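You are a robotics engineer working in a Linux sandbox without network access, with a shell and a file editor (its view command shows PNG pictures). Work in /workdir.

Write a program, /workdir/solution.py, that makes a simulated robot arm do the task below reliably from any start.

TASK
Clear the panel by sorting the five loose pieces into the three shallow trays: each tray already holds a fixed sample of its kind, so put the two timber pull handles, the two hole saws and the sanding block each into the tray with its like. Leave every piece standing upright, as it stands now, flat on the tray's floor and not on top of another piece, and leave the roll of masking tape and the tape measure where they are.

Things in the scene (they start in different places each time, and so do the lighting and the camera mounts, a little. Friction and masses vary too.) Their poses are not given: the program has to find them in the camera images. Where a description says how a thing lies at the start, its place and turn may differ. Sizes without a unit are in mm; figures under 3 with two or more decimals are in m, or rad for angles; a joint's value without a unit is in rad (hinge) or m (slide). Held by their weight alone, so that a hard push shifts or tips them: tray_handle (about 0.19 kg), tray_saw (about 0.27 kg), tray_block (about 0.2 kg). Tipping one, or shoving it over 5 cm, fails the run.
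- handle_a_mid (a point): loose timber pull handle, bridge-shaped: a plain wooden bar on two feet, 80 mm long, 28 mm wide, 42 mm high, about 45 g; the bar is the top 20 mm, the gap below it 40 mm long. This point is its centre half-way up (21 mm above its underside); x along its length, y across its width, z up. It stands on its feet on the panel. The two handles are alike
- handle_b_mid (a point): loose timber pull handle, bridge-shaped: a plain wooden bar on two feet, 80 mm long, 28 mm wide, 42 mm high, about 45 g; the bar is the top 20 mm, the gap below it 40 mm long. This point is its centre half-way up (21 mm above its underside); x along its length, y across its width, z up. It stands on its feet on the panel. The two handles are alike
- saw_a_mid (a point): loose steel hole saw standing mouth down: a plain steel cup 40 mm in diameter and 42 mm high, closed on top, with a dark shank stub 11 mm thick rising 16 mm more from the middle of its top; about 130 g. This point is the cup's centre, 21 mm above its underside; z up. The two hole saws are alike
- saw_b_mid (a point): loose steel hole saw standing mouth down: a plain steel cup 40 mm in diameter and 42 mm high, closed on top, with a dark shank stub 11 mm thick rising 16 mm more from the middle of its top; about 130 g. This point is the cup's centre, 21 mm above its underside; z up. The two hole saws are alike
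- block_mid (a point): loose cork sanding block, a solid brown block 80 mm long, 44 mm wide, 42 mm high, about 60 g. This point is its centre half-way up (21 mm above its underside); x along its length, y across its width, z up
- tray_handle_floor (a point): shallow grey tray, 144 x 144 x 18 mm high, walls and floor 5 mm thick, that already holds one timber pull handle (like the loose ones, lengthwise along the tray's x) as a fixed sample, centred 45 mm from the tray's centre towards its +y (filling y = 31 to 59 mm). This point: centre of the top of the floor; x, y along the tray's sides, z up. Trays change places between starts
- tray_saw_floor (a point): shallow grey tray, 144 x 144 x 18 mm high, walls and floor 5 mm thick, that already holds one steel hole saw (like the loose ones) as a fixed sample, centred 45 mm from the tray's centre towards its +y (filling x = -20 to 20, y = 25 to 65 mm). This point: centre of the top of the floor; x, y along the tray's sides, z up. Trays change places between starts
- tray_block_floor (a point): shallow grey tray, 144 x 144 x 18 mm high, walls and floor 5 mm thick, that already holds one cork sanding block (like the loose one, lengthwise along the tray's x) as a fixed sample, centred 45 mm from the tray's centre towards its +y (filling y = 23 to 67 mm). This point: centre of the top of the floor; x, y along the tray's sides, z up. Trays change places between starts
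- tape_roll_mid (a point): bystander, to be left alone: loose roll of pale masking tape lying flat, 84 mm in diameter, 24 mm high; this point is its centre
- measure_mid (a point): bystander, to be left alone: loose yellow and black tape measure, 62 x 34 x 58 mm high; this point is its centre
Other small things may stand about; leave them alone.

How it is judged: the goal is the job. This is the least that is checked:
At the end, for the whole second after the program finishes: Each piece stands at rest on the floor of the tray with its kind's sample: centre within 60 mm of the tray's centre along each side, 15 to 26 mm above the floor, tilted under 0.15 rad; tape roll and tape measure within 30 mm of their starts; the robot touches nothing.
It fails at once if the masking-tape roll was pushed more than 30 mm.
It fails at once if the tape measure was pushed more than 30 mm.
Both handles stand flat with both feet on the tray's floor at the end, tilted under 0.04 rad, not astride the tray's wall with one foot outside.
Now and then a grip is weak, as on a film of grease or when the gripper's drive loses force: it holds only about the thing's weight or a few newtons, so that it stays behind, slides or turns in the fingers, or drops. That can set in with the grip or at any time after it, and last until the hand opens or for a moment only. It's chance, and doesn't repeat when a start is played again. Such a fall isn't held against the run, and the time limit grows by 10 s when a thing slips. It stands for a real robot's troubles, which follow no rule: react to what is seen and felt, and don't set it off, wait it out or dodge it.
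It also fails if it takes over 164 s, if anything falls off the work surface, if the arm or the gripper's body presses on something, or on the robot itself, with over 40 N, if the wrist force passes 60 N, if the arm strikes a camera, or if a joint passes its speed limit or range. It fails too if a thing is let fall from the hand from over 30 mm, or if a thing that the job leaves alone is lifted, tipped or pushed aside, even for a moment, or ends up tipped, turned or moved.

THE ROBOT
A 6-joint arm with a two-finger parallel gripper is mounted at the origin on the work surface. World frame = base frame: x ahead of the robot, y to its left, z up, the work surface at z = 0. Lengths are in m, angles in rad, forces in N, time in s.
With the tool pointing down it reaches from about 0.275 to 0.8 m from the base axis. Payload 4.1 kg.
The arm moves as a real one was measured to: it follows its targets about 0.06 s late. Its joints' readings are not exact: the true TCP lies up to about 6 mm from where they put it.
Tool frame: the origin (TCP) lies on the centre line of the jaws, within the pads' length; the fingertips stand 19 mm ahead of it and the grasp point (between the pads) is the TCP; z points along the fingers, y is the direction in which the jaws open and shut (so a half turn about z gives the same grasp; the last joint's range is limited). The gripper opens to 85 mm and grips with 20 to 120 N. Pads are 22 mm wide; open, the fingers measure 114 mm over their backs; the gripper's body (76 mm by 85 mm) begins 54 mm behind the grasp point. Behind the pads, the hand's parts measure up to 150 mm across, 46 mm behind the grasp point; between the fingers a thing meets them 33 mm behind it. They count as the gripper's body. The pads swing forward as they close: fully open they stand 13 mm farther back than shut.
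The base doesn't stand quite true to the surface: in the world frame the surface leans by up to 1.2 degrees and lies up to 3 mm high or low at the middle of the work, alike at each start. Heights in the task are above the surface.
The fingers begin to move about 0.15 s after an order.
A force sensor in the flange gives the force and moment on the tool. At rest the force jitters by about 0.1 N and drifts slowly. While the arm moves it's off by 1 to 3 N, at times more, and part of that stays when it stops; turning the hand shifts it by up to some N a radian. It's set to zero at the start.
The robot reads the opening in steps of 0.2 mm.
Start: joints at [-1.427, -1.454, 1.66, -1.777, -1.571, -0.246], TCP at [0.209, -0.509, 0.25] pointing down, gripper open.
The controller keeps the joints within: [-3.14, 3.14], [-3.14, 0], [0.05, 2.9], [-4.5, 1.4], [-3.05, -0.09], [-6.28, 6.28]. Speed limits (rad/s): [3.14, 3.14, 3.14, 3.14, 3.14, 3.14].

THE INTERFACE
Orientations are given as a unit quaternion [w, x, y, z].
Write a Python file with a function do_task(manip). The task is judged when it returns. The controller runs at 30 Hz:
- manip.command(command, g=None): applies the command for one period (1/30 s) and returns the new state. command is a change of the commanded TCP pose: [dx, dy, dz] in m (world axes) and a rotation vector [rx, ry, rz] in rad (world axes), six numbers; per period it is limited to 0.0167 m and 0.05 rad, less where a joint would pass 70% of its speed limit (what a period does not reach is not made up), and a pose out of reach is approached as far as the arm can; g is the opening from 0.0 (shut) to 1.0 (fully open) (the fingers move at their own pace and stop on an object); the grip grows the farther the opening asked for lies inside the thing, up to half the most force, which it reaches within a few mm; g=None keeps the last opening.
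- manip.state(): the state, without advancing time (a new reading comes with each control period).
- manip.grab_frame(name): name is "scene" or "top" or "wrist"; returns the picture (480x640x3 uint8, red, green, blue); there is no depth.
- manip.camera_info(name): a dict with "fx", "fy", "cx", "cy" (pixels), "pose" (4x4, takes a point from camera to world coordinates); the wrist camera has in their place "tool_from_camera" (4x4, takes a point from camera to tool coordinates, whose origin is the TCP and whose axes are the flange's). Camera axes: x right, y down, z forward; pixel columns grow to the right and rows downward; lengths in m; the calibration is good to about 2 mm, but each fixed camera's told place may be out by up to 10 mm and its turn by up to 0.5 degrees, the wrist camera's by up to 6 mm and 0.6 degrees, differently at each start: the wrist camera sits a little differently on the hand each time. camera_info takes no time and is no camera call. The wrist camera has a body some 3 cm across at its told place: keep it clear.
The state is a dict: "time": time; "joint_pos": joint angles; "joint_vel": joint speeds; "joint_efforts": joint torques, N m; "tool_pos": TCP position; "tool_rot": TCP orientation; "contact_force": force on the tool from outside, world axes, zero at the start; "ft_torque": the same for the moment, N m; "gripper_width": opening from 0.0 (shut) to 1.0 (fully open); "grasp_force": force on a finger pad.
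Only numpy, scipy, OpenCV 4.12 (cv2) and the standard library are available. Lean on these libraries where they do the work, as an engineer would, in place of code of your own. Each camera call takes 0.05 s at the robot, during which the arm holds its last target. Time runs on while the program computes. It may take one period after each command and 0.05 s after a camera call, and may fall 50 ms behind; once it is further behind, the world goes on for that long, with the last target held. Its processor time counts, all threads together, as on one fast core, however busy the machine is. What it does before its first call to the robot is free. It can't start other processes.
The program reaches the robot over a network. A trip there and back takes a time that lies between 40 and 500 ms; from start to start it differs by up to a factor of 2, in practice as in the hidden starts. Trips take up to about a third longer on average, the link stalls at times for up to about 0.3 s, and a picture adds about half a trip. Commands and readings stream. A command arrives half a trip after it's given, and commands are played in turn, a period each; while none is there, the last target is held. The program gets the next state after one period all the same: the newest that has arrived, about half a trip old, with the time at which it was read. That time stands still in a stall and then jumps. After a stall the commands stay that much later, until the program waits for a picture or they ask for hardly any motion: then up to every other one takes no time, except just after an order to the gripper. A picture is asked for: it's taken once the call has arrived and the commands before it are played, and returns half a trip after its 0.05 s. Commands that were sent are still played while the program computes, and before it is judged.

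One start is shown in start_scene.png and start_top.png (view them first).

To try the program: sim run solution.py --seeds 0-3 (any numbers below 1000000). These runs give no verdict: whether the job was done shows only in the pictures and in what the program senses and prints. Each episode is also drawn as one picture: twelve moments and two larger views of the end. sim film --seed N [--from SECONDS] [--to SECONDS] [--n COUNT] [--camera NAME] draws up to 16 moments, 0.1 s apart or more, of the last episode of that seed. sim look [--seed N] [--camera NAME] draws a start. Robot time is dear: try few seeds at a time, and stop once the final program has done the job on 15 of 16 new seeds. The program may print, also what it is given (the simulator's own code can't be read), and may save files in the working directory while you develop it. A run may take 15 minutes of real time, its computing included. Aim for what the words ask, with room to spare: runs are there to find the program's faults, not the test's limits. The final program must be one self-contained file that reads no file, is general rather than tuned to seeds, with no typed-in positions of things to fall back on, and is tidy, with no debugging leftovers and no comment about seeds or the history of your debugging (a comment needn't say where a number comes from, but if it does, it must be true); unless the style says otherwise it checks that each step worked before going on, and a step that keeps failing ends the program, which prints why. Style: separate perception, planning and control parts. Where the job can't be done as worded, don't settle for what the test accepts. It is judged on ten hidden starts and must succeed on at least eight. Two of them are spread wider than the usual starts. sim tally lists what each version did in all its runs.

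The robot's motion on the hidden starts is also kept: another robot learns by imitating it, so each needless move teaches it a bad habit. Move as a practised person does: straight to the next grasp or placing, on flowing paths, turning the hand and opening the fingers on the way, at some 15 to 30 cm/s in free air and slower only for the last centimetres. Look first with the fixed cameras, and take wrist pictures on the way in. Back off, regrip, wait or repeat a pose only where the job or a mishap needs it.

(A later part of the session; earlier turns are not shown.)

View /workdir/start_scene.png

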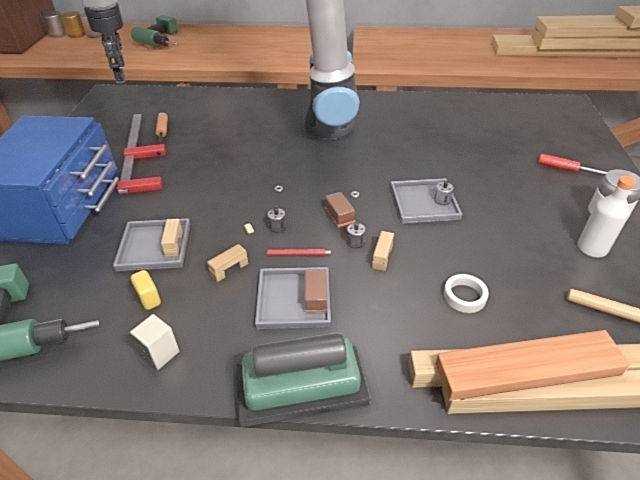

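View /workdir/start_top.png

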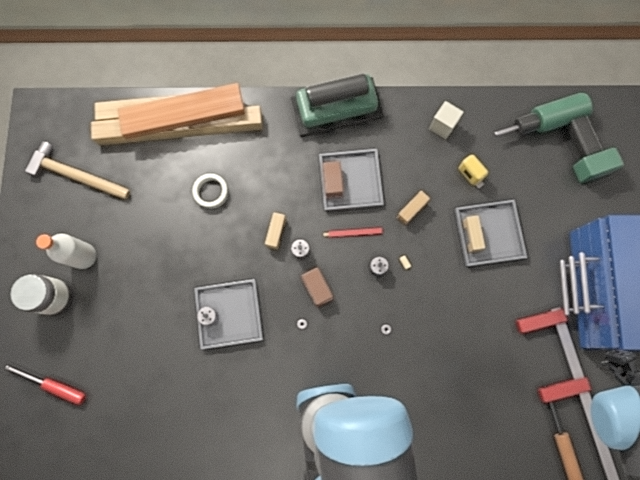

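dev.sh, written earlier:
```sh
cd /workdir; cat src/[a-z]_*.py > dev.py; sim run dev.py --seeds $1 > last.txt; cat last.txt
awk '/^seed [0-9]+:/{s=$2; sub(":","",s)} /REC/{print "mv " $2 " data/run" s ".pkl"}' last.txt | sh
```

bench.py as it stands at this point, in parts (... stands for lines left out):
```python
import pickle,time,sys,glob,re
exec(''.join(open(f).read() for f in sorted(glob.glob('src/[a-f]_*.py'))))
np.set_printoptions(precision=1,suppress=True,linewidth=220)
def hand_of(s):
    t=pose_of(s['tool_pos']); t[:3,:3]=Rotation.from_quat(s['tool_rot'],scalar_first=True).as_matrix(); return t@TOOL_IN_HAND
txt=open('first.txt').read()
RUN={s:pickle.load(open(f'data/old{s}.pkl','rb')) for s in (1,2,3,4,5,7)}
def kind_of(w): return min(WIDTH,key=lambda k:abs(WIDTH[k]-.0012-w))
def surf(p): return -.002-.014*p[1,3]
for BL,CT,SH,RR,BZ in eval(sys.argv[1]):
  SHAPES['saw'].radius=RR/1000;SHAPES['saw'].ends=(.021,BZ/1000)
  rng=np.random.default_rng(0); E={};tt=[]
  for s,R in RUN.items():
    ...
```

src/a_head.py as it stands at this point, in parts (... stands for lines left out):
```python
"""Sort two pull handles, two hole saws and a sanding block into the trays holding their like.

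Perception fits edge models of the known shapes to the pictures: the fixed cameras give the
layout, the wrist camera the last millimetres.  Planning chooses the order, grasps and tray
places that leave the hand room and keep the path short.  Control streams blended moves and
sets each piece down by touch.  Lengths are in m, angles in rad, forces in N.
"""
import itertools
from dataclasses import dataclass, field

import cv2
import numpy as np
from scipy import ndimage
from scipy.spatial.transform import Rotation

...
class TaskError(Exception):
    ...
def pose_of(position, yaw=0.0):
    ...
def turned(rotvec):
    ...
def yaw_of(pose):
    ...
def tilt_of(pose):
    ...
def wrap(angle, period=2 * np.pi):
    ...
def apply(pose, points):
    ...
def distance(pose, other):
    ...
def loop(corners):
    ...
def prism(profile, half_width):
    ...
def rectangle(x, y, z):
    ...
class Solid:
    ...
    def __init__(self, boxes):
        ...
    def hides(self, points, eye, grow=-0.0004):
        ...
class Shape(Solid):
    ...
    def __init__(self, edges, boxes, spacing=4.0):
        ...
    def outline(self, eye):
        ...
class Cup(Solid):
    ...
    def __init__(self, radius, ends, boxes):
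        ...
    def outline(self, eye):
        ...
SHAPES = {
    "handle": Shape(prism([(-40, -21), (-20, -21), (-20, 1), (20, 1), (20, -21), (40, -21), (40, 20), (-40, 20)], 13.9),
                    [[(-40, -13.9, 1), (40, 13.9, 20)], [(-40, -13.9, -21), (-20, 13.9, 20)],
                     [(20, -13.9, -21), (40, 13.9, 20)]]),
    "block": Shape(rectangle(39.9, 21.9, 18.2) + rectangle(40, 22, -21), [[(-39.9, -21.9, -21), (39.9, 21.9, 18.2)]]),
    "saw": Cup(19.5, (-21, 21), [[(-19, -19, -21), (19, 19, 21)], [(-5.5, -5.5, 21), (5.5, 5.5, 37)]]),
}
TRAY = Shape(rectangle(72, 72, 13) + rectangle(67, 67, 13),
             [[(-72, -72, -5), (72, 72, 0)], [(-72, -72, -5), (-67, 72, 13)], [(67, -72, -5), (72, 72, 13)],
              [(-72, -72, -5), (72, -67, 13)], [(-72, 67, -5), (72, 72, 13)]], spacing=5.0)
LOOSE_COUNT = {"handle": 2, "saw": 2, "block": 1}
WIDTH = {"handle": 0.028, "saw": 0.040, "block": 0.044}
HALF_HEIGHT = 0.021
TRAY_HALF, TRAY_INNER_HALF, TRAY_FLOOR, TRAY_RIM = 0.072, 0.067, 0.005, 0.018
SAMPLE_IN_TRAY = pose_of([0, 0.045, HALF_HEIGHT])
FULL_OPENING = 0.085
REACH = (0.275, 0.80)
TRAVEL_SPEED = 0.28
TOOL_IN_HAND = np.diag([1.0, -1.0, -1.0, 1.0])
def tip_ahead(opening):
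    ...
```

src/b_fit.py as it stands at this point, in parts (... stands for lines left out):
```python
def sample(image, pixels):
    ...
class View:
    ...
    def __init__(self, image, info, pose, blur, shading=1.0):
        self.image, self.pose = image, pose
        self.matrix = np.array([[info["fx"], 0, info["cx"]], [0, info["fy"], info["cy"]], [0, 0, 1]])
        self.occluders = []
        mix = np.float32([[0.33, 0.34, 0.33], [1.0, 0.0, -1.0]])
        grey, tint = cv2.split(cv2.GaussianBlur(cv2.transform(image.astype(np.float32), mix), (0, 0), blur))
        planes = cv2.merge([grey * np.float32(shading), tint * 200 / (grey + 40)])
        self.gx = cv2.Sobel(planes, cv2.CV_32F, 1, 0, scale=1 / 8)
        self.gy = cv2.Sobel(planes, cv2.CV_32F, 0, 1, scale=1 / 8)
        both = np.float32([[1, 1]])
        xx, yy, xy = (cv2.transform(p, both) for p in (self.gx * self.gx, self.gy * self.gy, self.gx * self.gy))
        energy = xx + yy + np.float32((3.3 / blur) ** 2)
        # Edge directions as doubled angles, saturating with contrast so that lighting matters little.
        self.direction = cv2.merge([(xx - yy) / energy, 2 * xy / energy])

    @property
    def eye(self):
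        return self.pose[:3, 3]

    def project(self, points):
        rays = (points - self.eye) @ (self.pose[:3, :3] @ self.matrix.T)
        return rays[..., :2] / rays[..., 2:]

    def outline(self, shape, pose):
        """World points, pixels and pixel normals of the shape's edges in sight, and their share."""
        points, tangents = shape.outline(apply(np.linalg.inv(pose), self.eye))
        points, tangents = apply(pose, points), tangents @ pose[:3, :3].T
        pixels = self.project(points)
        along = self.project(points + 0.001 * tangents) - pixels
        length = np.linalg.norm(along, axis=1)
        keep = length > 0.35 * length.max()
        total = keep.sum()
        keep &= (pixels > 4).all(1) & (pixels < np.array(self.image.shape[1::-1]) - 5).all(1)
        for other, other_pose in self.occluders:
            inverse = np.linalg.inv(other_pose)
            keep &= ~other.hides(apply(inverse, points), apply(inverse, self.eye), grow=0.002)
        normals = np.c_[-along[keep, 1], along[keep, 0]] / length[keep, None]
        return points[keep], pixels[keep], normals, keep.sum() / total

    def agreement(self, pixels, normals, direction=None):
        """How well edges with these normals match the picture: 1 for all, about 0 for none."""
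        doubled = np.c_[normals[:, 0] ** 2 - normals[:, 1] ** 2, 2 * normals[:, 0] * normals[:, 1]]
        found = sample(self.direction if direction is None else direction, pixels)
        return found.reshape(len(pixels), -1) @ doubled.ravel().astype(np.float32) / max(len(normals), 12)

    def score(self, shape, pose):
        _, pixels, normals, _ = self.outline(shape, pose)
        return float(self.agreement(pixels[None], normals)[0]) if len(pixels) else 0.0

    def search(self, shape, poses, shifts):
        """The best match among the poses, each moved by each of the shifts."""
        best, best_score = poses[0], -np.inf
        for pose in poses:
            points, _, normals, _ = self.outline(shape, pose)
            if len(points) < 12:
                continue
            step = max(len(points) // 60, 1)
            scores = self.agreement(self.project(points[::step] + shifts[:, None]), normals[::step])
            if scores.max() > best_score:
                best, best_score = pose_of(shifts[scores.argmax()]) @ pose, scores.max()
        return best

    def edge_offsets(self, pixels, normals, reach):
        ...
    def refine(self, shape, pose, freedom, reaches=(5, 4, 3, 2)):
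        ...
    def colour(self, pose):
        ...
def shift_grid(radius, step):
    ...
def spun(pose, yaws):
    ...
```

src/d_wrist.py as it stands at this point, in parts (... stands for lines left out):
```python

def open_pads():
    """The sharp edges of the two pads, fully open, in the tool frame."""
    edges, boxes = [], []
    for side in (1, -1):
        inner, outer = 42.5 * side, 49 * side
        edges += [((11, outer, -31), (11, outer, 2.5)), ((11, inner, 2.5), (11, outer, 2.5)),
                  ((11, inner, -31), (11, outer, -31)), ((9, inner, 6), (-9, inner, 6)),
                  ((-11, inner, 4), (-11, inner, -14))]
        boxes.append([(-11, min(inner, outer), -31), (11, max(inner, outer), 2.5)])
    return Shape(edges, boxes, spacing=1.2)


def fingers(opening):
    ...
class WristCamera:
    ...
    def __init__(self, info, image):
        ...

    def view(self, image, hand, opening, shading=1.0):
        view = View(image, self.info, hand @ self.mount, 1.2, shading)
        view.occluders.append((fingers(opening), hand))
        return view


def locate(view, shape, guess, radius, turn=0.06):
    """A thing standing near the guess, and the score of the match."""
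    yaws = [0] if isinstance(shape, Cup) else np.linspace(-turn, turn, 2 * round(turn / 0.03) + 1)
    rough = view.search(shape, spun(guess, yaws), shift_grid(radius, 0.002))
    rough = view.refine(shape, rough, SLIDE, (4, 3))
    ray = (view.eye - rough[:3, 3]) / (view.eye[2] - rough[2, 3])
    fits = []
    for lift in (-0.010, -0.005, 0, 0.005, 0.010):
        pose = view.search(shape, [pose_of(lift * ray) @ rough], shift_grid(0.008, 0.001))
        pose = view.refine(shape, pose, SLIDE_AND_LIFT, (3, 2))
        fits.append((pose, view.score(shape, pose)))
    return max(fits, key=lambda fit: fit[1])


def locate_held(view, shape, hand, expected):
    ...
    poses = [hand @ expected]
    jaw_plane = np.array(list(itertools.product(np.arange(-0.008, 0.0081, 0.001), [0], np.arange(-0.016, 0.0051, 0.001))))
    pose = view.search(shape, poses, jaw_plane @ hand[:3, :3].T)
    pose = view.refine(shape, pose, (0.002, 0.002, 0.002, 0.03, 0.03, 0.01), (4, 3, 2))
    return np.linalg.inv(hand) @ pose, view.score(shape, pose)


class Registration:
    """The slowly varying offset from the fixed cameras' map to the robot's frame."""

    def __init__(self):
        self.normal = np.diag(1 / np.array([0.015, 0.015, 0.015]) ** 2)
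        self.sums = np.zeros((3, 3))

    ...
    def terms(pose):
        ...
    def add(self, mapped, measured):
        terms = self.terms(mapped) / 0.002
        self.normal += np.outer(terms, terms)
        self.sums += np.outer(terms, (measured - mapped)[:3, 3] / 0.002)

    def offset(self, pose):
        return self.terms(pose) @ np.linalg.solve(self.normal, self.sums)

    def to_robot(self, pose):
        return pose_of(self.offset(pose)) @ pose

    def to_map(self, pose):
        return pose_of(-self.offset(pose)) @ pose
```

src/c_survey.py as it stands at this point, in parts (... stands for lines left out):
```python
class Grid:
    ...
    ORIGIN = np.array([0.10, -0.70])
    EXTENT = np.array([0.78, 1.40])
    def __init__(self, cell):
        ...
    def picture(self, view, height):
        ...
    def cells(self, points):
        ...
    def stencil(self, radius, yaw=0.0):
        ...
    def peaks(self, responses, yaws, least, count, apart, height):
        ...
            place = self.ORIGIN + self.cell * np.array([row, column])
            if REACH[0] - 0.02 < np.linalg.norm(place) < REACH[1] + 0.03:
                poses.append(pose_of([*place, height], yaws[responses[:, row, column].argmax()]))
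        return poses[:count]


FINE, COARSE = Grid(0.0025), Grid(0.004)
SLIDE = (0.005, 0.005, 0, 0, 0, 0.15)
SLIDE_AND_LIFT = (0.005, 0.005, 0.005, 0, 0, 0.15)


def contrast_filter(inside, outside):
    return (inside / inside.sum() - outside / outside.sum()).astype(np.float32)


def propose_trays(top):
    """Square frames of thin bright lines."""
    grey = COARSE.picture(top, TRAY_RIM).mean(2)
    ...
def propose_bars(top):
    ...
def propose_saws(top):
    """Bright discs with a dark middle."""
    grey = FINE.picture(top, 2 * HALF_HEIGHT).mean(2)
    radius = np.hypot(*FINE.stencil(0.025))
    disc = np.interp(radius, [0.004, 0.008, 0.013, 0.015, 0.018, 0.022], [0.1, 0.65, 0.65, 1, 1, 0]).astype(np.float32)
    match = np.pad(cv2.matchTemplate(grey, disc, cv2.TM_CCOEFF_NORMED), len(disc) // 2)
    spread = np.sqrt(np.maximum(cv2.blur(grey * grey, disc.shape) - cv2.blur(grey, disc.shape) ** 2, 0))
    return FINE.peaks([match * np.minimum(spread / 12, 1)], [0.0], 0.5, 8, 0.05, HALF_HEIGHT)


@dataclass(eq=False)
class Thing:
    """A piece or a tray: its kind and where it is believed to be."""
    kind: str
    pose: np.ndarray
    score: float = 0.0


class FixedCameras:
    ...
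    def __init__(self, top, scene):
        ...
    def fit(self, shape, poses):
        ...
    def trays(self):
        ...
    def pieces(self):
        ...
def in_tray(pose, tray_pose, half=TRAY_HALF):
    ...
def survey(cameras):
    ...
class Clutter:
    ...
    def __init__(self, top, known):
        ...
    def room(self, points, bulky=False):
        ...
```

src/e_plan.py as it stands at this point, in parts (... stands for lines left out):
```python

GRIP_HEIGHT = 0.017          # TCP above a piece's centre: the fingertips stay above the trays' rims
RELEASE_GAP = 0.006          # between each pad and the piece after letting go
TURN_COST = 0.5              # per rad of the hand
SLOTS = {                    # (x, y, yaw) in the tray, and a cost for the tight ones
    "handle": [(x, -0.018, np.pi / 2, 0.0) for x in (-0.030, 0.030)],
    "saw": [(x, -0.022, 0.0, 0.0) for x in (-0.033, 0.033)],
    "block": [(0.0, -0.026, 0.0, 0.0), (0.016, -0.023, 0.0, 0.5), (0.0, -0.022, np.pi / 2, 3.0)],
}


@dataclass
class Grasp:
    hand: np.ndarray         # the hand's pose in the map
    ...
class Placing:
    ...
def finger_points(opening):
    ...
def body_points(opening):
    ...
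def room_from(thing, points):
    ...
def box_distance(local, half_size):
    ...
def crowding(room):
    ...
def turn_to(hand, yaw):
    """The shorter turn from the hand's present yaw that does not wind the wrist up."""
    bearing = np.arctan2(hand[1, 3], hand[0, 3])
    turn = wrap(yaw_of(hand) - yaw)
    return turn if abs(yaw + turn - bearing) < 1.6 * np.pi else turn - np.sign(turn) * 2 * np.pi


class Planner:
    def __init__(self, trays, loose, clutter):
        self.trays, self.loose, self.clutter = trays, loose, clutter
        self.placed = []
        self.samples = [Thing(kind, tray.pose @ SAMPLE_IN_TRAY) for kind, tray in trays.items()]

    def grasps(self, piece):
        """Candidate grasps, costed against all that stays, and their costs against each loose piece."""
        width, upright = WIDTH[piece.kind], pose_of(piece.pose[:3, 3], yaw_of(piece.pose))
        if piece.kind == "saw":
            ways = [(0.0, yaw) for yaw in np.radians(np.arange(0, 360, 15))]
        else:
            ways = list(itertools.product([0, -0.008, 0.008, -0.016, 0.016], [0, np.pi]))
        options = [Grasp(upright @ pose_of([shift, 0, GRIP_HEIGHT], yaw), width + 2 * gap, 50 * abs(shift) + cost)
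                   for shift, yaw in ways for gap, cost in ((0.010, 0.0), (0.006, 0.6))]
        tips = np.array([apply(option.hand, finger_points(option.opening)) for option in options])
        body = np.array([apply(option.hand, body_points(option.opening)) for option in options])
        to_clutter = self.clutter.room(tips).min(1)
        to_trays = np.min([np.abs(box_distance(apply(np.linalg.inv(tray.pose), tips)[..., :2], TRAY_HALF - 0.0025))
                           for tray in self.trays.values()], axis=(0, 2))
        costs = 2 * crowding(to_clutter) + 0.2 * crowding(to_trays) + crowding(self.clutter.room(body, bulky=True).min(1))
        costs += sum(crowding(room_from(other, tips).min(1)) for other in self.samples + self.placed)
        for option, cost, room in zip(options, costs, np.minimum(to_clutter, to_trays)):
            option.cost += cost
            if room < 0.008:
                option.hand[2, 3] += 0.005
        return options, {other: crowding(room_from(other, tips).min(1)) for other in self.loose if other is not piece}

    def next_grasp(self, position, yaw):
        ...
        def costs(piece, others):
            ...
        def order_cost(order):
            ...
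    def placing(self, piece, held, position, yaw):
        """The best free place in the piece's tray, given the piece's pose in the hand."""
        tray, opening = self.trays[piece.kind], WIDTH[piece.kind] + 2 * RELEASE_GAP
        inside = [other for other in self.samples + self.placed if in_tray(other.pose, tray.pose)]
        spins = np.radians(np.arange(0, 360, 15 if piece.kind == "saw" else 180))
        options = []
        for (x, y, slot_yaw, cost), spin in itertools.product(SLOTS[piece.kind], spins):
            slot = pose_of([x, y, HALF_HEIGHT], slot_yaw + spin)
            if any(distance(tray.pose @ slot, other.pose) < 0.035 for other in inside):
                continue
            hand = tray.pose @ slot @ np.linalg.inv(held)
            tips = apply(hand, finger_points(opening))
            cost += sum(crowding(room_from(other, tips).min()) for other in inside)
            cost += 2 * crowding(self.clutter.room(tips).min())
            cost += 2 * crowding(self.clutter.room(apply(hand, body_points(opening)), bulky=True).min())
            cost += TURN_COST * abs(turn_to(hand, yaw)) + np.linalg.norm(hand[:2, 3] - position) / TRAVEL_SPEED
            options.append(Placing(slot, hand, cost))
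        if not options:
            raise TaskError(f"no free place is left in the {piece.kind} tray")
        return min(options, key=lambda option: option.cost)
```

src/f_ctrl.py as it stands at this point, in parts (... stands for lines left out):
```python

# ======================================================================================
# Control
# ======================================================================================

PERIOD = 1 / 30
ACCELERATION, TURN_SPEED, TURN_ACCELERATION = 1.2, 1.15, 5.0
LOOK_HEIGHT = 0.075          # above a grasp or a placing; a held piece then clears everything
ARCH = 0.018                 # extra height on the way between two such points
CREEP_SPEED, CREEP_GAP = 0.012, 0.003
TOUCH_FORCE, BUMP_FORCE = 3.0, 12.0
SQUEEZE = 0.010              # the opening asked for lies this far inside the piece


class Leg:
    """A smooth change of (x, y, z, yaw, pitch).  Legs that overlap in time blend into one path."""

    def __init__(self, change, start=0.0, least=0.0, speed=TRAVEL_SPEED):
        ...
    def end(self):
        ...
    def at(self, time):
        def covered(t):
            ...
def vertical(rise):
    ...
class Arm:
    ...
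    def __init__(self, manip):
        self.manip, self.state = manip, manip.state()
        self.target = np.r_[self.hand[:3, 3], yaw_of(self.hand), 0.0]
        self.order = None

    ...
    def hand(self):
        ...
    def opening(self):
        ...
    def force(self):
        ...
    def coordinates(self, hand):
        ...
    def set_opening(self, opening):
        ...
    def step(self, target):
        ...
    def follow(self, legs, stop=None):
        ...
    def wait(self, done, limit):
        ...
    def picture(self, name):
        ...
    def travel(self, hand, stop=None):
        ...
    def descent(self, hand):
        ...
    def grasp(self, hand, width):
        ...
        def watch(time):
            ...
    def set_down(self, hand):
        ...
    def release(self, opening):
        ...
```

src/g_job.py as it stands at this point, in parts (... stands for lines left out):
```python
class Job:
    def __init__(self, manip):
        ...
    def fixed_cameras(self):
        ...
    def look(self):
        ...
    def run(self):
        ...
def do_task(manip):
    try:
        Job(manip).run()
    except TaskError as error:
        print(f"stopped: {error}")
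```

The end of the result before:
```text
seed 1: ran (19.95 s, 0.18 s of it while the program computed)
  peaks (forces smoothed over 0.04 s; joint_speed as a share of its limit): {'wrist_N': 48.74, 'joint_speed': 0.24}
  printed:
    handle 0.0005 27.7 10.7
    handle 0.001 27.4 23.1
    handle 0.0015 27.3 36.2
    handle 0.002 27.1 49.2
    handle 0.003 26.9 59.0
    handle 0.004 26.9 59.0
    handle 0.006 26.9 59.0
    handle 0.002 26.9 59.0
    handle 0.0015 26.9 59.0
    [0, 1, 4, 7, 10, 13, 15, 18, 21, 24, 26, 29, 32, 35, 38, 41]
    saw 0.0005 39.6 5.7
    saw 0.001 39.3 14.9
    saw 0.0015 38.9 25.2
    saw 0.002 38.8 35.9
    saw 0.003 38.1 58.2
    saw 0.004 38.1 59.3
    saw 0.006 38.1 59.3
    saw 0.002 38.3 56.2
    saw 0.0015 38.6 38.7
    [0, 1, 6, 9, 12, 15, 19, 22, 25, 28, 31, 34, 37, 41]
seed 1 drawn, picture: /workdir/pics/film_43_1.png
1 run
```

```bash
cd /workdir; python3 - <<'E'
import pickle,numpy as np
for s in (1,2,3,4,5,7):
    R=pickle.load(open(f'data/old{s}.pkl','rb')); print([round(float(np.abs(p[2]['joint_vel']).max()),3) for p in R['pics']])
p='/workdir/src/a_head.py';s=open(p).read()
s=s.replace("import itertools\nfrom dataclasses import dataclass, field","import copy\nimport itertools\nfrom collections import Counter\nfrom dataclasses import dataclass")
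open(p,'w').write(s)

p='/workdir/src/b_fit.py';s=open(p).read()
s=s.replace('''    def project(''','''    def in_frame(self, frame):
        """The same view, with poses counted from the given frame."""
        view, inverse = copy.copy(self), np.linalg.inv(frame)
        view.pose, view.occluders = inverse @ self.pose, [(solid, inverse @ pose) for solid, pose in self.occluders]
        return view

    def project(''')
s=s.replace("shape's edges in sight, and their share.","shape's edges in sight.").replace("        total = keep.sum()\n","").replace("normals, keep.sum() / total","normals").replace("normals, _ = self.outline","normals = self.outline")
s=s.replace("normals, direction=None)","normals)").replace("self.direction if direction is None else direction","self.direction")
open(p,'w').write(s)

p='/workdir/src/d_wrist.py';s=open(p).read()
a=s.index("def locate(");b=s.index("class Registration")
s=s[:a]+'''def locate(view, shape, guess, radius, height_doubt, freedom=SLIDE_AND_LIFT):
    """The pose of a thing near the guess, and the score of the match."""
    yaws = [0] if isinstance(shape, Cup) else [-0.06, -0.03, 0, 0.03, 0.06]
    rough = view.refine(shape, view.search(shape, spun(guess, yaws), shift_grid(radius, 0.002)), SLIDE, (4, 3))
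    ray = (view.eye - rough[:3, 3]) / (view.eye[2] - rough[2, 3])
    fits = []
    for lift in (-0.010, -0.005, 0, 0.005, 0.010):
        pose = view.search(shape, [pose_of(lift * ray) @ rough], shift_grid(0.008, 0.001))
        pose = view.refine(shape, pose, freedom, (3, 2))
        fits.append((pose, view.score(shape, pose)))
    return max(fits, key=lambda fit: fit[1] - 0.01 * ((fit[0] - guess)[2, 3] / height_doubt) ** 2)


def between_jaws(pose):
    """A piece's pose in the hand once the jaws have centred and squared it."""
    return pose_of(pose[:3, 3] * [1, 0, 1]) @ turned([0, np.arctan2(pose[0, 2], pose[2, 2]), 0])


def locate_held(view, shape, gripped):
    """The pose in the hand of a piece that may have slid or turned since it was gripped.

    The view is counted from the hand's frame.
    """
    steady = view.search(shape, [gripped], np.outer(np.arange(-0.003, 0.0031, 0.0005), [1, 0, 0]))
    steady = view.refine(shape, steady, (0.002, 0.0005, 0.0005, 0, 0.005, 0.005), (4, 3, 2))
    slides = np.array(list(itertools.product(np.arange(-0.008, 0.0081, 0.001), [0], np.arange(-0.022, 0.007, 0.002))))
    moved = view.search(shape, [gripped @ turned([0, pitch, 0]) for pitch in np.arange(-0.56, 0.57, 0.08)], slides)
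    moved = view.refine(shape, moved, (0.002, 0.0005, 0.002, 0, 0.04, 0.005), (4, 3, 2))
    DBG('held', view, [(shape, steady), (shape, moved)], view.score(shape, steady), view.score(shape, moved), (steady-gripped)[:3,3]*1000, (moved-gripped)[:3,3]*1000, tilt_of(moved))
    if view.score(shape, moved) > view.score(shape, steady) + 0.10:
        return between_jaws(moved)
    return between_jaws(steady)


def find_fallen(view, kind, around, radius, others):
    """The likeliest pose of a piece that may lie any way up; the others are known pieces like it."""
    shape, shifts = SHAPES[kind], shift_grid(radius, 0.004)
    for other in others:
        shifts = shifts[np.linalg.norm((around + shifts - other[:3, 3])[:, :2], axis=1) > 0.026]
    fits = []
    for (rest, yaw_range), lift in itertools.product(RESTS[kind], (0.004, 0.024)):
        yaws = np.radians(np.arange(0, yaw_range, 10))
        pose = view.search(shape, spun(pose_of(around + [0, 0, lift]) @ rest, yaws), shifts)
        for lean in ([0, 0, 0], [0.2, 0, 0], [-0.2, 0, 0], [0, 0.2, 0], [0, -0.2, 0]):
            fit = view.search(shape, spun(pose @ turned(lean), [-0.06, 0, 0.06]), shift_grid(0.006, 0.0015))
            fit = view.refine(shape, fit, TUMBLE, (6, 4, 3, 2))
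            fits.append((fit, view.score(shape, fit)))
    return max(fits, key=lambda fit: fit[1] - 0.03 * tilt_of(fit[0]))


'''+s[b:]
s=s.replace('''    def to_robot(''','''    def doubt(self, pose):
        """The likely error of a mapped place."""
        return np.sqrt(self.terms(pose) @ np.linalg.solve(self.normal, self.terms(pose)) + 0.002 ** 2)

    def to_robot(''')
s=s.replace('''def open_pads''','''# How much grey-level edges count beside colour edges: highlights on rounded edges mislead.
SHADING = {"handle": 0.45, "block": 0.25, "saw": 1.0}
# The ways a piece can rest on the surface, and the range of yaws in degrees that look different.
RESTS = {
    "handle": [(pose_of([0, 0, 0.021]), 180), (pose_of([0, 0, 0.014]) @ turned([np.pi / 2, 0, 0]), 360),
               (pose_of([0, 0, 0.021]) @ turned([np.pi, 0, 0]), 180)],
    "block": [(pose_of([0, 0, 0.021]), 180)],
    "saw": [(pose_of([0, 0, 0.021]), 10), (pose_of([0, 0, 0.020]) @ turned([np.pi / 2, 0, 0]), 360)],
}


def open_pads''',1)
open(p,'w').write(s)
p='/workdir/src/c_survey.py';s=open(p).read()
s=s.replace("0, 0, 0.15)\n\n","0, 0, 0.15)\nTUMBLE = (0.005, 0.005, 0.005, 0.05, 0.05, 0.15)\n\n")
s=s.replace("    score: float = 0.0\n","    score: float = 0.0\n    fallen: bool = False\n")
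open(p,'w').write(s)
p='/workdir/src/e_plan.py';s=open(p).read()
s=s.replace("(0.0, -0.026, 0.0, 0.0), (0.016, -0.023, 0.0, 0.5)","(0.0, -0.029, 0.0, 0.0), (0.016, -0.024, 0.0, 0.5)")
open(p,'w').write(s)

p='/workdir/src/f_ctrl.py';s=open(p).read()
s=s.replace("CREEP_SPEED, CREEP_GAP = 0.012, 0.003","CREEP_SPEED, CREEP_GAP, CREEP_BEYOND = 0.015, 0.004, 0.007\nCREEP_LEAD = 0.002           # the target's greatest lead on the reading: caps the force at any delay")
a=s.index("    def step(");
s=s[:a]+'''    def holds(self, width):
        return self.opening > width - 0.005

    def step(self, target):
        before, after = (Rotation.from_euler("ZY", q[3:]) for q in (self.target, target))
        command = np.r_[target[:3] - self.target[:3], (after * before.inv()).as_rotvec()]
        self.state = self.manip.command(command, self.order)
        self.pace, self.target = target - self.target, np.array(target)

    def follow(self, legs, stop=None):
        """Play the legs; returns False if stop(time) ended them early."""
        origin = self.target.copy()
        for tick in range(1, int(np.ceil(max(leg.end for leg in legs) / PERIOD)) + 1):
            self.step(origin + sum(leg.at(tick * PERIOD) for leg in legs))
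            if stop and stop(tick * PERIOD):
                return False
        return True

    def brake(self):
        pace = self.pace
        for share in np.linspace(1, 0, 7)[1:]:
            self.step(self.target + share * pace)

    def wait(self, done, limit):
        for _ in range(round(limit / PERIOD)):
            if done():
                return True
            self.step(self.target)
        return done()

    def picture(self, name):
        """A picture with the arm at rest.  Also makes up for any motion the controller cut short."""
        for _ in range(3):
            image, self.state = self.manip.grab_frame(name), self.manip.state()
            if np.abs(self.state["joint_vel"]).max() < 0.04:
                reached = self.coordinates(self.hand)
                if (np.abs(reached - self.target) > [0.002, 0.002, 0.002, 0.01, 0.01]).any():
                    self.target = reached
                break
        return image

    def travel(self, hand, opening=None, carrying=None):
        """Rise clear, cross over in a low arch, turning on the way, and end at the given pose.

        The fingers go to the opening once clear.  Returns False on losing a carried piece of that width.
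        """
        change = self.coordinates(hand) - self.target
        lift = max(change[2] + min(ARCH, 0.15 * np.linalg.norm(change[:2])), 0)
        rise = Leg(vertical(lift))
        across = Leg(change * [1, 1, 0, 1, 1], start=0.4 * rise.duration if lift > 0.03 else 0.0)
        sink = Leg(vertical(change[2] - lift), least=min(0.55 * across.duration, 1.0))
        sink.start = max(across.end - sink.duration, 0.8 * rise.end)

        def watch(time):
            if opening and time >= across.start:
                self.set_opening(opening)
            return carrying and not self.holds(carrying)

        return self.follow([rise, across, sink], watch)

    def descent(self, hand):
        """Legs down to the pose, lining up with it in the upper half of the way."""
        change = self.coordinates(hand) - self.target
        align = Leg(change * [1, 1, 0, 1, 1], least=0.35)
        sink = Leg(vertical(change[2]), least=0.75)
        sink.start = max(align.duration - 0.5 * sink.duration, 0)
        return [align, sink]

    def reach_round(self, hand, width):
        """Go down round a piece, closing on arrival; returns False on bumping into something."""
        legs, free = self.descent(hand), self.force

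        def watch(time):
            if time > legs[-1].end - 0.15:
                self.set_opening(width - SQUEEZE)
            return np.linalg.norm(self.force - free) > BUMP_FORCE

        return self.follow(legs, watch)

    def grip(self, width):
        """Close on a piece; returns whether it is held firmly."""
        self.set_opening(width - SQUEEZE)
        firm = self.wait(lambda: self.state["grasp_force"] > FIRM_GRIP or not self.holds(width), 0.9)
        return firm and abs(self.opening - width) < 0.004

    def set_down(self, hand, width):
        """Lower a held piece until it touches; returns how far above the pose that was, or None."""
        slow_from, free = hand[2, 3] + CREEP_GAP, self.force[2]
        legs, origin = self.descent(pose_of([0, 0, CREEP_GAP]) @ hand), self.target.copy()
        for tick in range(1, round((legs[-1].end + 2.5) / PERIOD)):
            target = origin + sum(leg.at(tick * PERIOD) for leg in legs)
            creep = max(self.target[2] - CREEP_SPEED * PERIOD, min(slow_from, self.hand[2, 3] - CREEP_LEAD))
            if tick * PERIOD > legs[-1].end - 0.2:
                target[2] = min(target[2], creep, self.target[2])
            self.step(target)
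            height = self.hand[2, 3]
            if self.force[2] - free > TOUCH_FORCE:
                self.step(np.r_[self.target[:2], height, self.target[3:]])
                return height - hand[2, 3]
            if height < hand[2, 3] - CREEP_BEYOND or not self.holds(width):
                break
        return None

    def release(self, opening):
        self.set_opening(opening)
        if not self.wait(lambda: self.opening > opening - 0.004, 2.0):
            raise TaskError("the fingers do not open")

'''
s=s.replace("TOUCH_FORCE, BUMP_FORCE = 3.0, 12.0","TOUCH_FORCE, BUMP_FORCE, FIRM_GRIP = 3.0, 15.0, 12.0").replace("        self.order = None\n","        self.pace, self.order = np.zeros(5), None\n")
open(p,'w').write(s)
E
cat > src/g_job.py <<'E'

# ======================================================================================
# The job
# ======================================================================================

GOOD_MATCH = 0.5
TRIES = 4


class Mishap(Exception):
    """A step went wrong, and the piece has to be looked for near a place."""

    def __init__(self, what, place):
        super().__init__(what)
        self.place = np.array(place[:2])


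class Job:
    def __init__(self, manip):
        self.arm = Arm(manip)
        self.home = self.arm.hand
        self.infos = {name: manip.camera_info(name) for name in ("top", "scene", "wrist")}
        cameras = self.fixed_cameras()
        self.wrist = WristCamera(self.infos["wrist"], self.arm.picture("wrist"))
        trays, loose = survey(cameras)
        known = [(SHAPES[piece.kind], piece.pose) for piece in loose]
        for kind, tray in trays.items():
            known += [(TRAY, tray.pose), (SHAPES[kind], tray.pose @ SAMPLE_IN_TRAY)]
        self.planner = Planner(trays, loose, Clutter(cameras.top, known))
        self.frames = Registration()

    def fixed_cameras(self):
        return FixedCameras(*(View(self.arm.picture(name), self.infos[name], self.infos[name]["pose"], 0.7)
                              for name in ("top", "scene")))

    def view(self, image, shading=1.0):
        return self.wrist.view(image, self.arm.hand, self.arm.opening, shading)

    def others_like(self, piece):
        """The poses, in the robot's frame, of the other pieces of this kind."""
        planner = self.planner
        return [self.frames.to_robot(other.pose) for other in planner.samples + planner.placed + planner.loose
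                if other.kind == piece.kind and other is not piece]

    def run(self):
        failures = Counter()
        while self.planner.loose:
            piece, grasp = self.planner.next_grasp(self.arm.target[:2], self.arm.target[3])
            try:
                self.place(piece, self.pick(piece, grasp))
            except Mishap as mishap:
                print(f"{piece.kind}: {mishap}")
                failures[piece] += 1
                self.recover(piece, mishap.place)
                if failures[piece] >= TRIES and piece in self.planner.loose:
                    raise TaskError(f"the {piece.kind} went wrong {TRIES} times") from mishap
        self.withdraw()

    def withdraw(self):
        self.arm.follow([Leg(vertical(max(SAFE_HEIGHT - self.arm.target[2], 0)))])

    def pick(self, piece, grasp):
        """Take hold of the piece; returns its pose in the hand."""
        arm, shape, width = self.arm, SHAPES[piece.kind], WIDTH[piece.kind]
        arm.travel(pose_of([0, 0, LOOK_HEIGHT]) @ self.frames.to_robot(grasp.hand), opening=grasp.opening)
        view, guess = self.view(arm.picture("wrist"), SHADING[piece.kind]), self.frames.to_robot(piece.pose)
        seen, score = locate(view, shape, guess, 0.03, self.frames.doubt(guess), TUMBLE if piece.fallen else SLIDE_AND_LIFT)
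        DBG('pick', view, [(shape, seen)], piece.kind, score, (seen-guess)[:3,3]*1000, seen[:3,3]*1000, grasp.cost)
        if score < GOOD_MATCH:
            raise Mishap("not seen where it was expected", guess[:3, 3])
        if not piece.fallen:
            self.frames.add(piece.pose, seen)
        twist = 0.0 if piece.kind == "saw" else wrap(yaw_of(seen) - yaw_of(guess))
        hand = pose_of(seen[:3, 3], twist) @ pose_of(-piece.pose[:3, 3]) @ grasp.hand
        if not arm.reach_round(hand, width):
            arm.set_opening(grasp.opening)
            raise Mishap("the hand bumped into something", seen[:3, 3])
        for _ in range(2):
            if arm.grip(width):
                return between_jaws(np.linalg.inv(hand) @ seen)
            print(f"{piece.kind}: the grip is not firm")
            arm.release(grasp.opening)
        raise Mishap("could not be gripped", seen[:3, 3])

    def place(self, piece, held):
        """Carry the piece to its tray, stand it on the floor and check it."""
        arm, shape, width = self.arm, SHAPES[piece.kind], WIDTH[piece.kind]
        tray = self.planner.trays[piece.kind]
        placing = self.planner.placing(piece, held, arm.target[:2], arm.target[3])
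        if not arm.travel(pose_of([0, 0, LOOK_HEIGHT]) @ self.frames.to_robot(placing.hand), carrying=width):
            lost_at = arm.hand[:3, 3]
            arm.brake()
            raise Mishap("slipped out of the hand", lost_at)
        image = arm.picture("wrist")
        held = locate_held(self.view(image, SHADING[piece.kind]).in_frame(arm.hand), shape, held)
        view, guess = self.view(image), self.frames.to_robot(tray.pose)
        view.occluders += [(shape, pose) for pose in [arm.hand @ held] + self.others_like(piece)]
        floor, score = locate(view, TRAY, guess, 0.03, self.frames.doubt(guess))
        DBG('place', view, [(TRAY, floor)], piece.kind, score, (floor-guess)[:3,3]*1000, floor[:3,3]*1000, placing.cost)
        if score < GOOD_MATCH:
            raise TaskError(f"the {piece.kind} tray is not where it was")
        self.frames.add(tray.pose, floor)
        touch = arm.set_down(floor @ placing.slot @ np.linalg.inv(held), width)
        if not arm.holds(width):
            arm.brake()
            raise Mishap("slipped out over the tray", arm.target)
        arm.release(width + 2 * RELEASE_GAP)
        view = self.view(arm.picture("wrist"), SHADING[piece.kind])
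        seen, score = locate(view, shape, floor @ placing.slot, 0.008, 0.002)
        DBG('after', view, [(shape, seen)], touch and touch*1000, score, (np.linalg.inv(floor) @ seen - placing.slot)[:3,3]*1000)
        if score < GOOD_MATCH or not stands_inside(piece.kind, np.linalg.inv(floor) @ seen) or (touch or 0) > 0.009:
            raise Mishap("may not stand flat in the tray", seen[:3, 3])
        self.planner.put_away(piece, tray.pose @ np.linalg.inv(floor) @ seen)

    def recover(self, piece, place):
        """Find the piece again after a mishap; it is done with if it happens to stand well."""
        piece.pose, piece.fallen = self.frames.to_map(self.search(piece, place)), True
        DBG('found', self._v, [(SHAPES[piece.kind], self.frames.to_robot(piece.pose))], piece.pose[:3,3]*1000, tilt_of(piece.pose))
        if tilt_of(piece.pose) > 0.6:
            raise TaskError(f"the {piece.kind} has toppled")
        if self.planner.stands_well(piece):
            self.planner.put_away(piece, piece.pose)

    def search(self, piece, place):
        arm = self.arm
        around = self.frames.to_robot(pose_of([*place, 0]))[:3, 3] * [0, 0, 1] + [*place, 0]
        for height, radius in ((0.115, 0.06), (0.24, 0.15)):
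            arm.travel(pose_of(around + [0, 0, height], arm.target[3]), opening=WIDTH[piece.kind] + 0.03)
            view = self.view(arm.picture("wrist"), SHADING[piece.kind])
            self._v = view
            pose, score = find_fallen(view, piece.kind, around, radius, self.others_like(piece))
            DBG('search', view, [(SHAPES[piece.kind], pose)], score)
            if score > GOOD_MATCH + 0.05:
                return pose
        raise TaskError(f"the {piece.kind} cannot be found")


def do_task(manip):
    try:
        Job(manip).run()
    except TaskError as error:
        print(f"stopped: {error}")
E
python3 - <<'E'
p='/workdir/src/e_plan.py';s=open(p).read()
s=s.replace('''class Planner:''','''def stands_inside(kind, pose):
    """Does a piece with this pose in a tray's frame stand on the floor, clear of the walls?"""
    if kind == "saw":
        extent = np.abs(pose[:2, 3]) + WIDTH[kind] / 2
    else:
        extent = np.abs(pose[:2, 3]) + np.abs(pose[:2, :2]) @ [0.040, WIDTH[kind] / 2]
    return extent.max() < TRAY_INNER_HALF - 0.001 and tilt_of(pose) < 0.08 and abs(pose[2, 3] - HALF_HEIGHT) < 0.009


class Planner:''')
s=s.replace('''    def grasps(''','''    def put_away(self, piece, pose):
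        piece.pose = pose
        self.loose.remove(piece)
        self.placed.append(piece)

    def stands_well(self, piece):
        """Is the piece properly in its tray, leaving room for another that is still to come?"""
        in_frame = np.linalg.inv(self.trays[piece.kind].pose) @ piece.pose
        if not stands_inside(piece.kind, in_frame):
            return False
        return sum(other.kind == piece.kind for other in self.loose) == 1 or bool(self.free_slots(piece.kind, [piece]))

    def free_slots(self, kind, inside):
        """The slots of a tray that are clear of the things inside it."""
        half = (0.020 if kind == "saw" else 0.040, WIDTH[kind] / 2)
        footprint = np.array(list(itertools.product(np.linspace(-1, 1, 7), [-1, 0, 1], [0]))) * [*half, 0]
        return [(x, y, yaw, cost) for x, y, yaw, cost in SLOTS[kind]
                if all(room_from(other, apply(self.trays[kind].pose @ pose_of([x, y, 0], yaw), footprint)).min()
                       > (0.004 if other in self.samples else 0.010 if kind == "saw" else 0.024) for other in inside)]

    def grasps(''')
s=s.replace("self.samples + self.placed if in_tray(other.pose, tray.pose)]","self.samples + self.placed + self.loose\n                  if other is not piece and in_tray(other.pose, tray.pose)]")
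s=s.replace("itertools.product(SLOTS[piece.kind], spins)","itertools.product(self.free_slots(piece.kind, inside), spins)")
s=s.replace('''            if any(distance(tray.pose @ slot, other.pose) < 0.035 for other in inside):
                continue
''','')
s=s.replace("""for x, y, yaw, cost in SLOTS[kind]
                if all(room_from(other, apply(self.trays[kind].pose @ pose_of([x, y, 0], yaw), footprint)).min()
                       > (0.004 if other in self.samples else 0.010 if kind == "saw" else 0.024) for other in inside)]""","""for x, y, yaw, cost in SLOTS[kind]
                if all(room_from(other, apply(self.trays[kind].pose @ pose_of([x, y, 0], yaw), footprint)).min()
                       > (0.024 if kind == "handle" else 0.010) for other in inside if other not in self.samples)]""")
open(p,'w').write(s)
p='/workdir/src/f_ctrl.py';s=open(p).read()
s=s.replace("LOOK_HEIGHT = 0.075 ","SAFE_HEIGHT = 0.14\nLOOK_HEIGHT = 0.072 ")
open(p,'w').write(s)
E
sh dev.sh 4-9
```

```text
[0.003, 0.002, 0.004, 0.006, 0.005, 0.002, 0.004, 0.004, 0.003, 0.002, 0.005, 0.004, 0.005, 0.004, 0.003, 0.003, 0.004, 0.002]
[0.003, 0.003, 0.004, 0.004, 0.004, 0.003, 0.004, 0.004, 0.003, 0.004, 0.003, 0.002, 0.005, 0.008, 0.006, 0.004, 0.005, 0.002]
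[0.002, 0.003, 0.002, 0.004, 0.004, 0.002, 0.005, 0.002, 0.002, 0.003, 0.004, 0.003, 0.003, 0.004, 0.003, 0.004, 0.002, 0.003]
[0.002, 0.003, 0.003, 0.006, 0.004, 0.003, 0.003, 0.004, 0.002, 0.005, 0.002, 0.003, 0.004, 0.007, 0.003, 0.002, 0.004, 0.003]
[0.003, 0.004, 0.003, 0.005, 0.004, 0.003, 0.005, 0.005, 0.003, 0.003, 0.003, 0.004, 0.006, 0.005, 0.003, 0.003, 0.003, 0.002]
[0.003, 0.003, 0.002, 0.004, 0.004, 0.004, 0.004, 0.004, 0.004, 0.005, 0.005, 0.004, 0.002, 0.004, 0.004, 0.006, 0.003, 0.002]
seed 4: ran (33.62 s, 0.55 s of it while the program computed)
  peaks (forces smoothed over 0.04 s; joint_speed as a share of its limit): {'wrist_N': 16.3, 'joint_speed': 0.46}
  printed:
      2.8 pick handle 0.88 [ 9.11  3.03 -0.6 ] [ 544.75 -156.6    20.4 ] 0.0
      6.7 held 0.81 0.82 [ 0.53  0.12 -0.  ] [0.56 0.12 0.  ] 0.01
      6.8 place handle 0.98 [-6.01  4.04 -6.48] [429.07 417.16  -2.02] 2.75
      8.8 after None 0.7 [-0.06 -0.47  0.15]
     10.2 pick handle 0.91 [ 1.52  0.51 -0.87] [557.28 261.55  15.2 ] 0.0
     12.8 held 0.8 0.81 [-0.19 -0.1   0.09] [-0.4   0.13 -1.06] 0.0
     12.8 place handle 0.98 [-0.66  0.84 -0.74] [429.21 417.97  -2.72] 1.26
     14.3 after 0.79 0.77 [ 0.27  0.09 -0.04]
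     16.1 pick saw 0.75 [ 1.59  1.06 -0.12] [594.59 174.92  16.34] 0.0
     18.6 held 0.58 0.66 [ 0.15 -0.11 -0.16] [-0.46  0.08 -1.63] 0.0
     18.7 place saw 0.97 [0.78 0.8  0.15] [616.78   1.64   2.47] 0.76
     20.1 after 0.75 0.73 [-0.11  0.7  -0.75]
     21.3 pick saw 0.68 [ 0.24 -1.31 -0.66] [486.29  26.14  17.34] 0.0
     23.7 held 0.58 0.6 [ 0.21  0.02 -0.06] [-0.34  0.1  -0.99] 0.0
     23.7 place saw 0.9 [ 0.02 -0.5   0.93] [616.32   0.46   3.22] 0.92
     25.4 after -1.17 0.56 [-0.42  1.05 -3.06]
     27.2 pick block 0.79 [-21.52  -8.93  -0.31] [ 659.64 -279.67   21.26] 0.0
     29.8 held 0.64 0.79 [ 0.94 -0.24 -0.05] [-0.45  0.41 -2.64] 0.02
     29.9 place block 0.93 [7.99 4.21 1.55] [ 506.68 -397.66    7.89] 1.37
     31.5 after -2.63 0.77 [ 0.13  0.8  -2.16]
    REC /workdir/data/r_375158.pkl
seed 5: ran (33.94 s, 0.51 s of it while the program computed)
  peaks (forces smoothed over 0.04 s; joint_speed as a share of its limit): {'wrist_N': 30.11, 'joint_speed': 0.45}
  printed:
      3.0 pick block 0.84 [ 1.96  0.64 -1.41] [419.79 -25.25  19.59] 0.0
      5.8 held 0.7 0.8 [-0.39 -0.11 -0.12] [-1.17  0.27 -3.07] 0.01
      5.9 place block 0.85 [ 0.86  4.92 -1.79] [663.45 -28.17   1.86] 1.61
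      7.1 after 4.49 0.85 [ 0.54  0.49 -1.16]
      8.6 pick handle 0.92 [1.28 0.06 2.87] [ 666.82 -197.74   21.03] 0.0
     11.2 held 0.76 0.79 [-0.17 -0.06 -0.05] [-0.23  0.05 -0.82] 0.01
     11.2 place handle 0.98 [ 1.02 -1.03  2.15] [ 423.77 -271.37    7.48] 1.23
     12.9 after -0.55 0.84 [ 0.23  2.6  -0.95]
     14.5 pick saw 0.78 [0.55 0.84 0.36] [510.74 -65.99  20.26] 0.0
     17.7 held 0.65 0.66 [ 0.27  0.   -0.12] [-1.16  0.05 -2.2 ] 0.01
     17.8 place saw 0.97 [-2.45  2.15 -0.65] [554.63 328.37  -1.56] 1.38
     19.3 after 0.67 0.65 [ 0.25 -1.58 -1.43]
     20.7 pick saw 0.78 [-0.78  0.92 -0.97] [411.83 277.92  15.04] 0.0
     22.9 held 0.66 0.66 [ 0.58 -0.1   0.06] [ 0.7  -0.12  0.25] 0.0
     23.0 place saw 0.98 [ 0.24  1.16 -1.24] [555.19 329.34  -3.  ] 0.64
     24.4 after 1.74 0.65 [0.19 0.01 1.74]
     26.1 pick handle 0.93 [ 0.11 -0.3   0.85] [682.84 112.06  17.18] 0.0
     29.7 held 0.7 0.77 [-0.4  -0.04 -0.08] [-0.76  0.14 -1.88] 0.01
     29.8 place handle 0.97 [-0.13  0.79 -0.39] [ 423.8  -270.69    6.68] 1.94
     31.9 after -7.17 0.73 [0.12 2.75 0.37]
    REC /workdir/data/r_385418.pkl
seed 6: ran (37.24 s, 0.54 s of it while the program computed)
  peaks (forces smoothed over 0.04 s; joint_speed as a share of its limit): {'wrist_N': 19.2, 'joint_speed': 0.48}
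  printed:
      3.3 pick block 0.86 [ 3.09  5.93 -1.35] [454.19  -2.33  19.65] 0.0
      6.3 held 0.68 0.83 [ 0.09  0.02 -0.11] [-1.37  0.22 -3.39] 0.02
      6.3 place block 0.97 [-1.75  1.5  -0.95] [707.07 -71.21   2.75] 1.98
      7.9 after 0.07 0.8 [ 0.4   0.43 -2.03]
      9.9 pick handle 0.92 [ 0.76  1.19 -2.25] [674.78 228.32  16.94] 0.0
     14.2 held 0.8 0.85 [-0.15 -0.03 -0.14] [4.68 0.03 3.7 ] 0.23
     14.3 place handle 0.95 [-0.26  3.1   4.12] [ 494.76 -415.62    9.41] 3.01
     15.8 after 1.76 0.86 [ 0.32  0.61 -0.36]
     17.7 pick handle 0.93 [-0.83  1.19 -0.12] [ 464.53 -256.46   22.79] 0.0
     20.6 held 0.79 0.88 [ 0.    0.1  -0.05] [4.8  0.16 3.74] 0.24
     20.7 place handle 0.98 [0.36 1.04 0.14] [ 494.88 -414.79    8.63] 1.34
     22.2 after 1.25 0.86 [0.11 0.88 0.31]
     23.7 pick saw 0.82 [ 0.02 -0.62  1.7 ] [ 580.92 -262.7    24.11] 0.0
     28.0 held 0.59 0.62 [ 0.23 -0.3  -0.26] [-1.03  0.06 -2.1 ] 0.01
     28.0 place saw 0.95 [-3.53  2.34 -2.25] [349.49 439.9   -3.08] 2.53
     29.5 after 1.94 0.57 [-0.09 -0.6   0.69]
     31.0 pick saw 0.8 [0.25 0.01 0.52] [500.72 274.23  16.17] 0.0
     33.6 held 0.69 0.73 [ 0.29 -0.23 -0.25] [-0.56  0.07 -2.12] 0.01
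     33.7 place saw 0.98 [-1.03  1.72 -0.76] [349.42 441.04  -3.12] 1.24
     35.1 after 2.09 0.67 [-2.17 -1.06 -2.28]
    REC /workdir/data/r_927642.pkl
seed 7: ran (35.26 s, 0.75 s of it while the program computed)
  peaks (forces smoothed over 0.04 s; joint_speed as a share of its limit): {'wrist_N': 24.26, 'joint_speed': 0.31}
  printed:
      2.6 pick block 0.81 [-1.68  4.31  0.69] [ 481.83 -189.75   21.69] 0.0
      6.3 held 0.78 0.78 [-0.32 -0.21 -0.12] [-0.75  0.13 -1.85] 0.01
      6.4 place block 0.98 [ 0.53  2.86 -9.27] [498.66 371.77  -3.66] 2.59
      7.9 after 2.07 0.81 [-0.39  0.1  -0.01]
      9.3 pick saw 0.76 [-0.37 -0.6  -0.89] [366.27 247.73  13.83] 0.0
     12.1 held 0.62 0.65 [1.18 0.39 0.15] [ 2.16 -0.15  1.99] 0.01
     12.2 place saw 0.97 [ 0.3   0.26 -0.4 ] [539.92 127.31   0.02] 0.8
     13.8 after -0.17 0.67 [-1.17  0.44 -0.66]
     14.9 pick saw 0.73 [ 0.29 -0.55  0.59] [410.08  97.58  17.12] 0.0
     17.4 held 0.63 0.64 [1.1  0.3  0.07] [1.23 0.26 0.23] 0.0
     17.4 place saw 0.96 [ 0.38 -0.64  0.02] [540.14 126.46   0.34] 0.65
     19.0 after 0.75 0.68 [-2.32  0.48 -2.03]
     21.0 pick handle 0.95 [1.67 0.28 1.86] [648.6  263.61  16.15] 0.0
     25.3 held 0.85 0.83 [-0.3  -0.29 -0.09] [-0.87 -0.01 -2.05] 0.0
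     25.4 place handle 0.94 [1.06 1.35 0.85] [ 530.18 -404.1     9.37] 2.52
     26.9 after 1.19 0.81 [-0.17 -0.36 -0.01]
     28.7 pick handle 0.92 [-0.3  -0.64 -0.51] [ 644.19 -139.86   20.97] 0.0
     31.6 held 0.83 0.85 [ 0.26 -0.18 -0.01] [ 0.23 -0.05 -0.68] 0.01
     31.7 place handle 0.97 [ 0.59  1.5  -0.28] [ 530.29 -403.27    8.64] 1.56
     33.2 after 1.22 0.83 [0.56 1.38 2.57]
    REC /workdir/data/r_759093.pkl
seed 8: ran (33.06 s, 0.88 s of it while the program computed)
  peaks (forces smoothed over 0.04 s; joint_speed as a share of its limit): {'wrist_N': 13.65, 'joint_speed': 0.46}
  printed:
      2.6 pick handle 0.86 [0.08 9.73 3.72] [ 429.49 -226.12   24.72] 0.0
      6.2 held 0.81 0.83 [ 0.6  -0.56 -0.19] [ 0.04 -0.06 -2.73] 0.0
      6.3 place handle 0.96 [-4.46  1.66 -9.86] [413.8  306.39  -1.62] 2.5
      7.5 after 3.62 0.83 [0.04 0.71 0.35]
      9.1 pick handle 0.92 [-0.13 -0.93 -1.53] [427.14  91.59  17.12] 0.0
     11.6 held 0.83 0.83 [0.39 0.15 0.09] [0.49 0.07 0.45] 0.0
     11.7 place handle 0.95 [ 0.04 -0.09  1.19] [414.06 305.84  -0.44] 0.94
     13.3 after -1.19 0.8 [ 0.15 -0.39  0.49]
     15.4 pick block 0.86 [ 0.88  1.22 -1.52] [507.95 161.85  15.75] 0.0
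     18.0 held 0.74 0.81 [-0.98 -0.25 -0.17] [-1.19  0.18 -1.65] 0.01
     18.1 place block 0.98 [ 0.49 -0.74 -0.83] [574.26 -15.76   2.5 ] 1.34
     19.6 after 0.27 0.78 [-0.69 -0.13 -0.18]
     20.9 pick saw 0.79 [-0.83 -0.64  1.23] [439.56 -38.45  21.4 ] 0.0
     24.0 held 0.6 0.66 [ 0.31 -0.27 -0.18] [-0.32  0.03 -1.91] 0.02
     24.1 place saw 0.98 [ 2.24  1.7  -1.58] [ 483.69 -396.14    8.76] 1.45
     25.5 after 2.59 0.68 [ 1.42 -0.05  0.31]
     27.0 pick saw 0.81 [-0.75  0.83  1.65] [ 598.8  -286.9    24.59] 0.0
     29.5 held 0.61 0.66 [ 0.52 -0.19 -0.14] [ 0.54 -0.   -0.7 ] 0.02
     29.6 place saw 0.97 [ 1.05  0.98 -0.34] [ 483.49 -395.77    9.57] 0.94
     31.0 after 1.67 0.63 [ 0.75 -0.08  0.08]
    REC /workdir/data/r_580480.pkl
seed 9: ran (37.75 s, 0.9 s of it while the program computed)
  peaks (forces smoothed over 0.04 s; joint_speed as a share of its limit): {'wrist_N': 17.71, 'joint_speed': 0.31}
  printed:
      3.9 pick handle 0.84 [-12.78  -1.91  -5.68] [377.14 224.49  15.32] 0.0
      8.0 held 0.73 0.85 [ 0.21 -0.06 -0.07] [-0.63  0.02 -3.57] 0.01
      8.1 place handle 0.96 [3.3  2.36 8.41] [ 456.89 -376.05    8.6 ] 2.29
      9.6 after 0.57 0.84 [-0.06 -0.24  0.38]
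     11.1 pick saw 0.69 [ 0.37  1.54 -0.87] [ 589.11 -285.4    22.35] 0.0
     13.5 held 0.64 0.68 [-0.39  0.09 -0.2 ] [-0.54  0.08 -1.08] 0.02
     13.5 place saw 0.92 [-0.59  0.01 -0.42] [655.4  -99.07   3.63] 0.65
     15.1 after 0.24 0.74 [ 0.35  1.12 -1.17]
     16.7 pick saw 0.71 [-0.39  0.83 -1.71] [483.12  42.26  16.37] 0.0
     19.5 held 0.65 0.65 [-0.46  0.27 -0.05] [ 1.26 -0.02  1.11] 0.05
     19.5 place saw 0.87 [ 0.23 -0.74 -0.58] [655.79 -99.65   2.9 ] 1.29
     21.1 after -0.28 0.77 [ 0.13  0.68 -1.13]
     22.7 pick block 0.78 [ 0.   -1.59 -0.53] [492.07 -55.15  18.42] 0.0
     26.2 held 0.44 0.76 [-0.31  0.43  0.01] [-1.4   0.16 -4.86] 0.01
     26.3 place block 0.91 [0.49 4.2  0.44] [540.58 432.25  -4.1 ] 2.49
     27.9 after -0.33 0.82 [ 0.26  0.4  -1.  ]
     29.7 pick handle 0.86 [-0.76  0.18 -0.7 ] [559.07 250.14  13.63] 0.0
     33.8 held 0.85 0.85 [-0.36  0.02  0.18] [ 0.18 -0.15  1.86] 0.0
     33.9 place handle 0.96 [0.25 0.17 1.76] [ 457.04 -376.82    9.54] 2.62
     35.7 after -1.96 0.83 [-0.23 -0.52  0.08]
    REC /workdir/data/r_687256.pkl
seed 4 drawn, picture: /workdir/pics/film_49_4.png
seed 5 drawn, picture: /workdir/pics/film_49_5.png
seed 6 drawn, picture: /workdir/pics/film_49_6.png
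seed 7 drawn, picture: /workdir/pics/film_49_7.png
seed 8 drawn, picture: /workdir/pics/film_49_8.png
seed 9 drawn, picture: /workdir/pics/film_49_9.png
6 run
```

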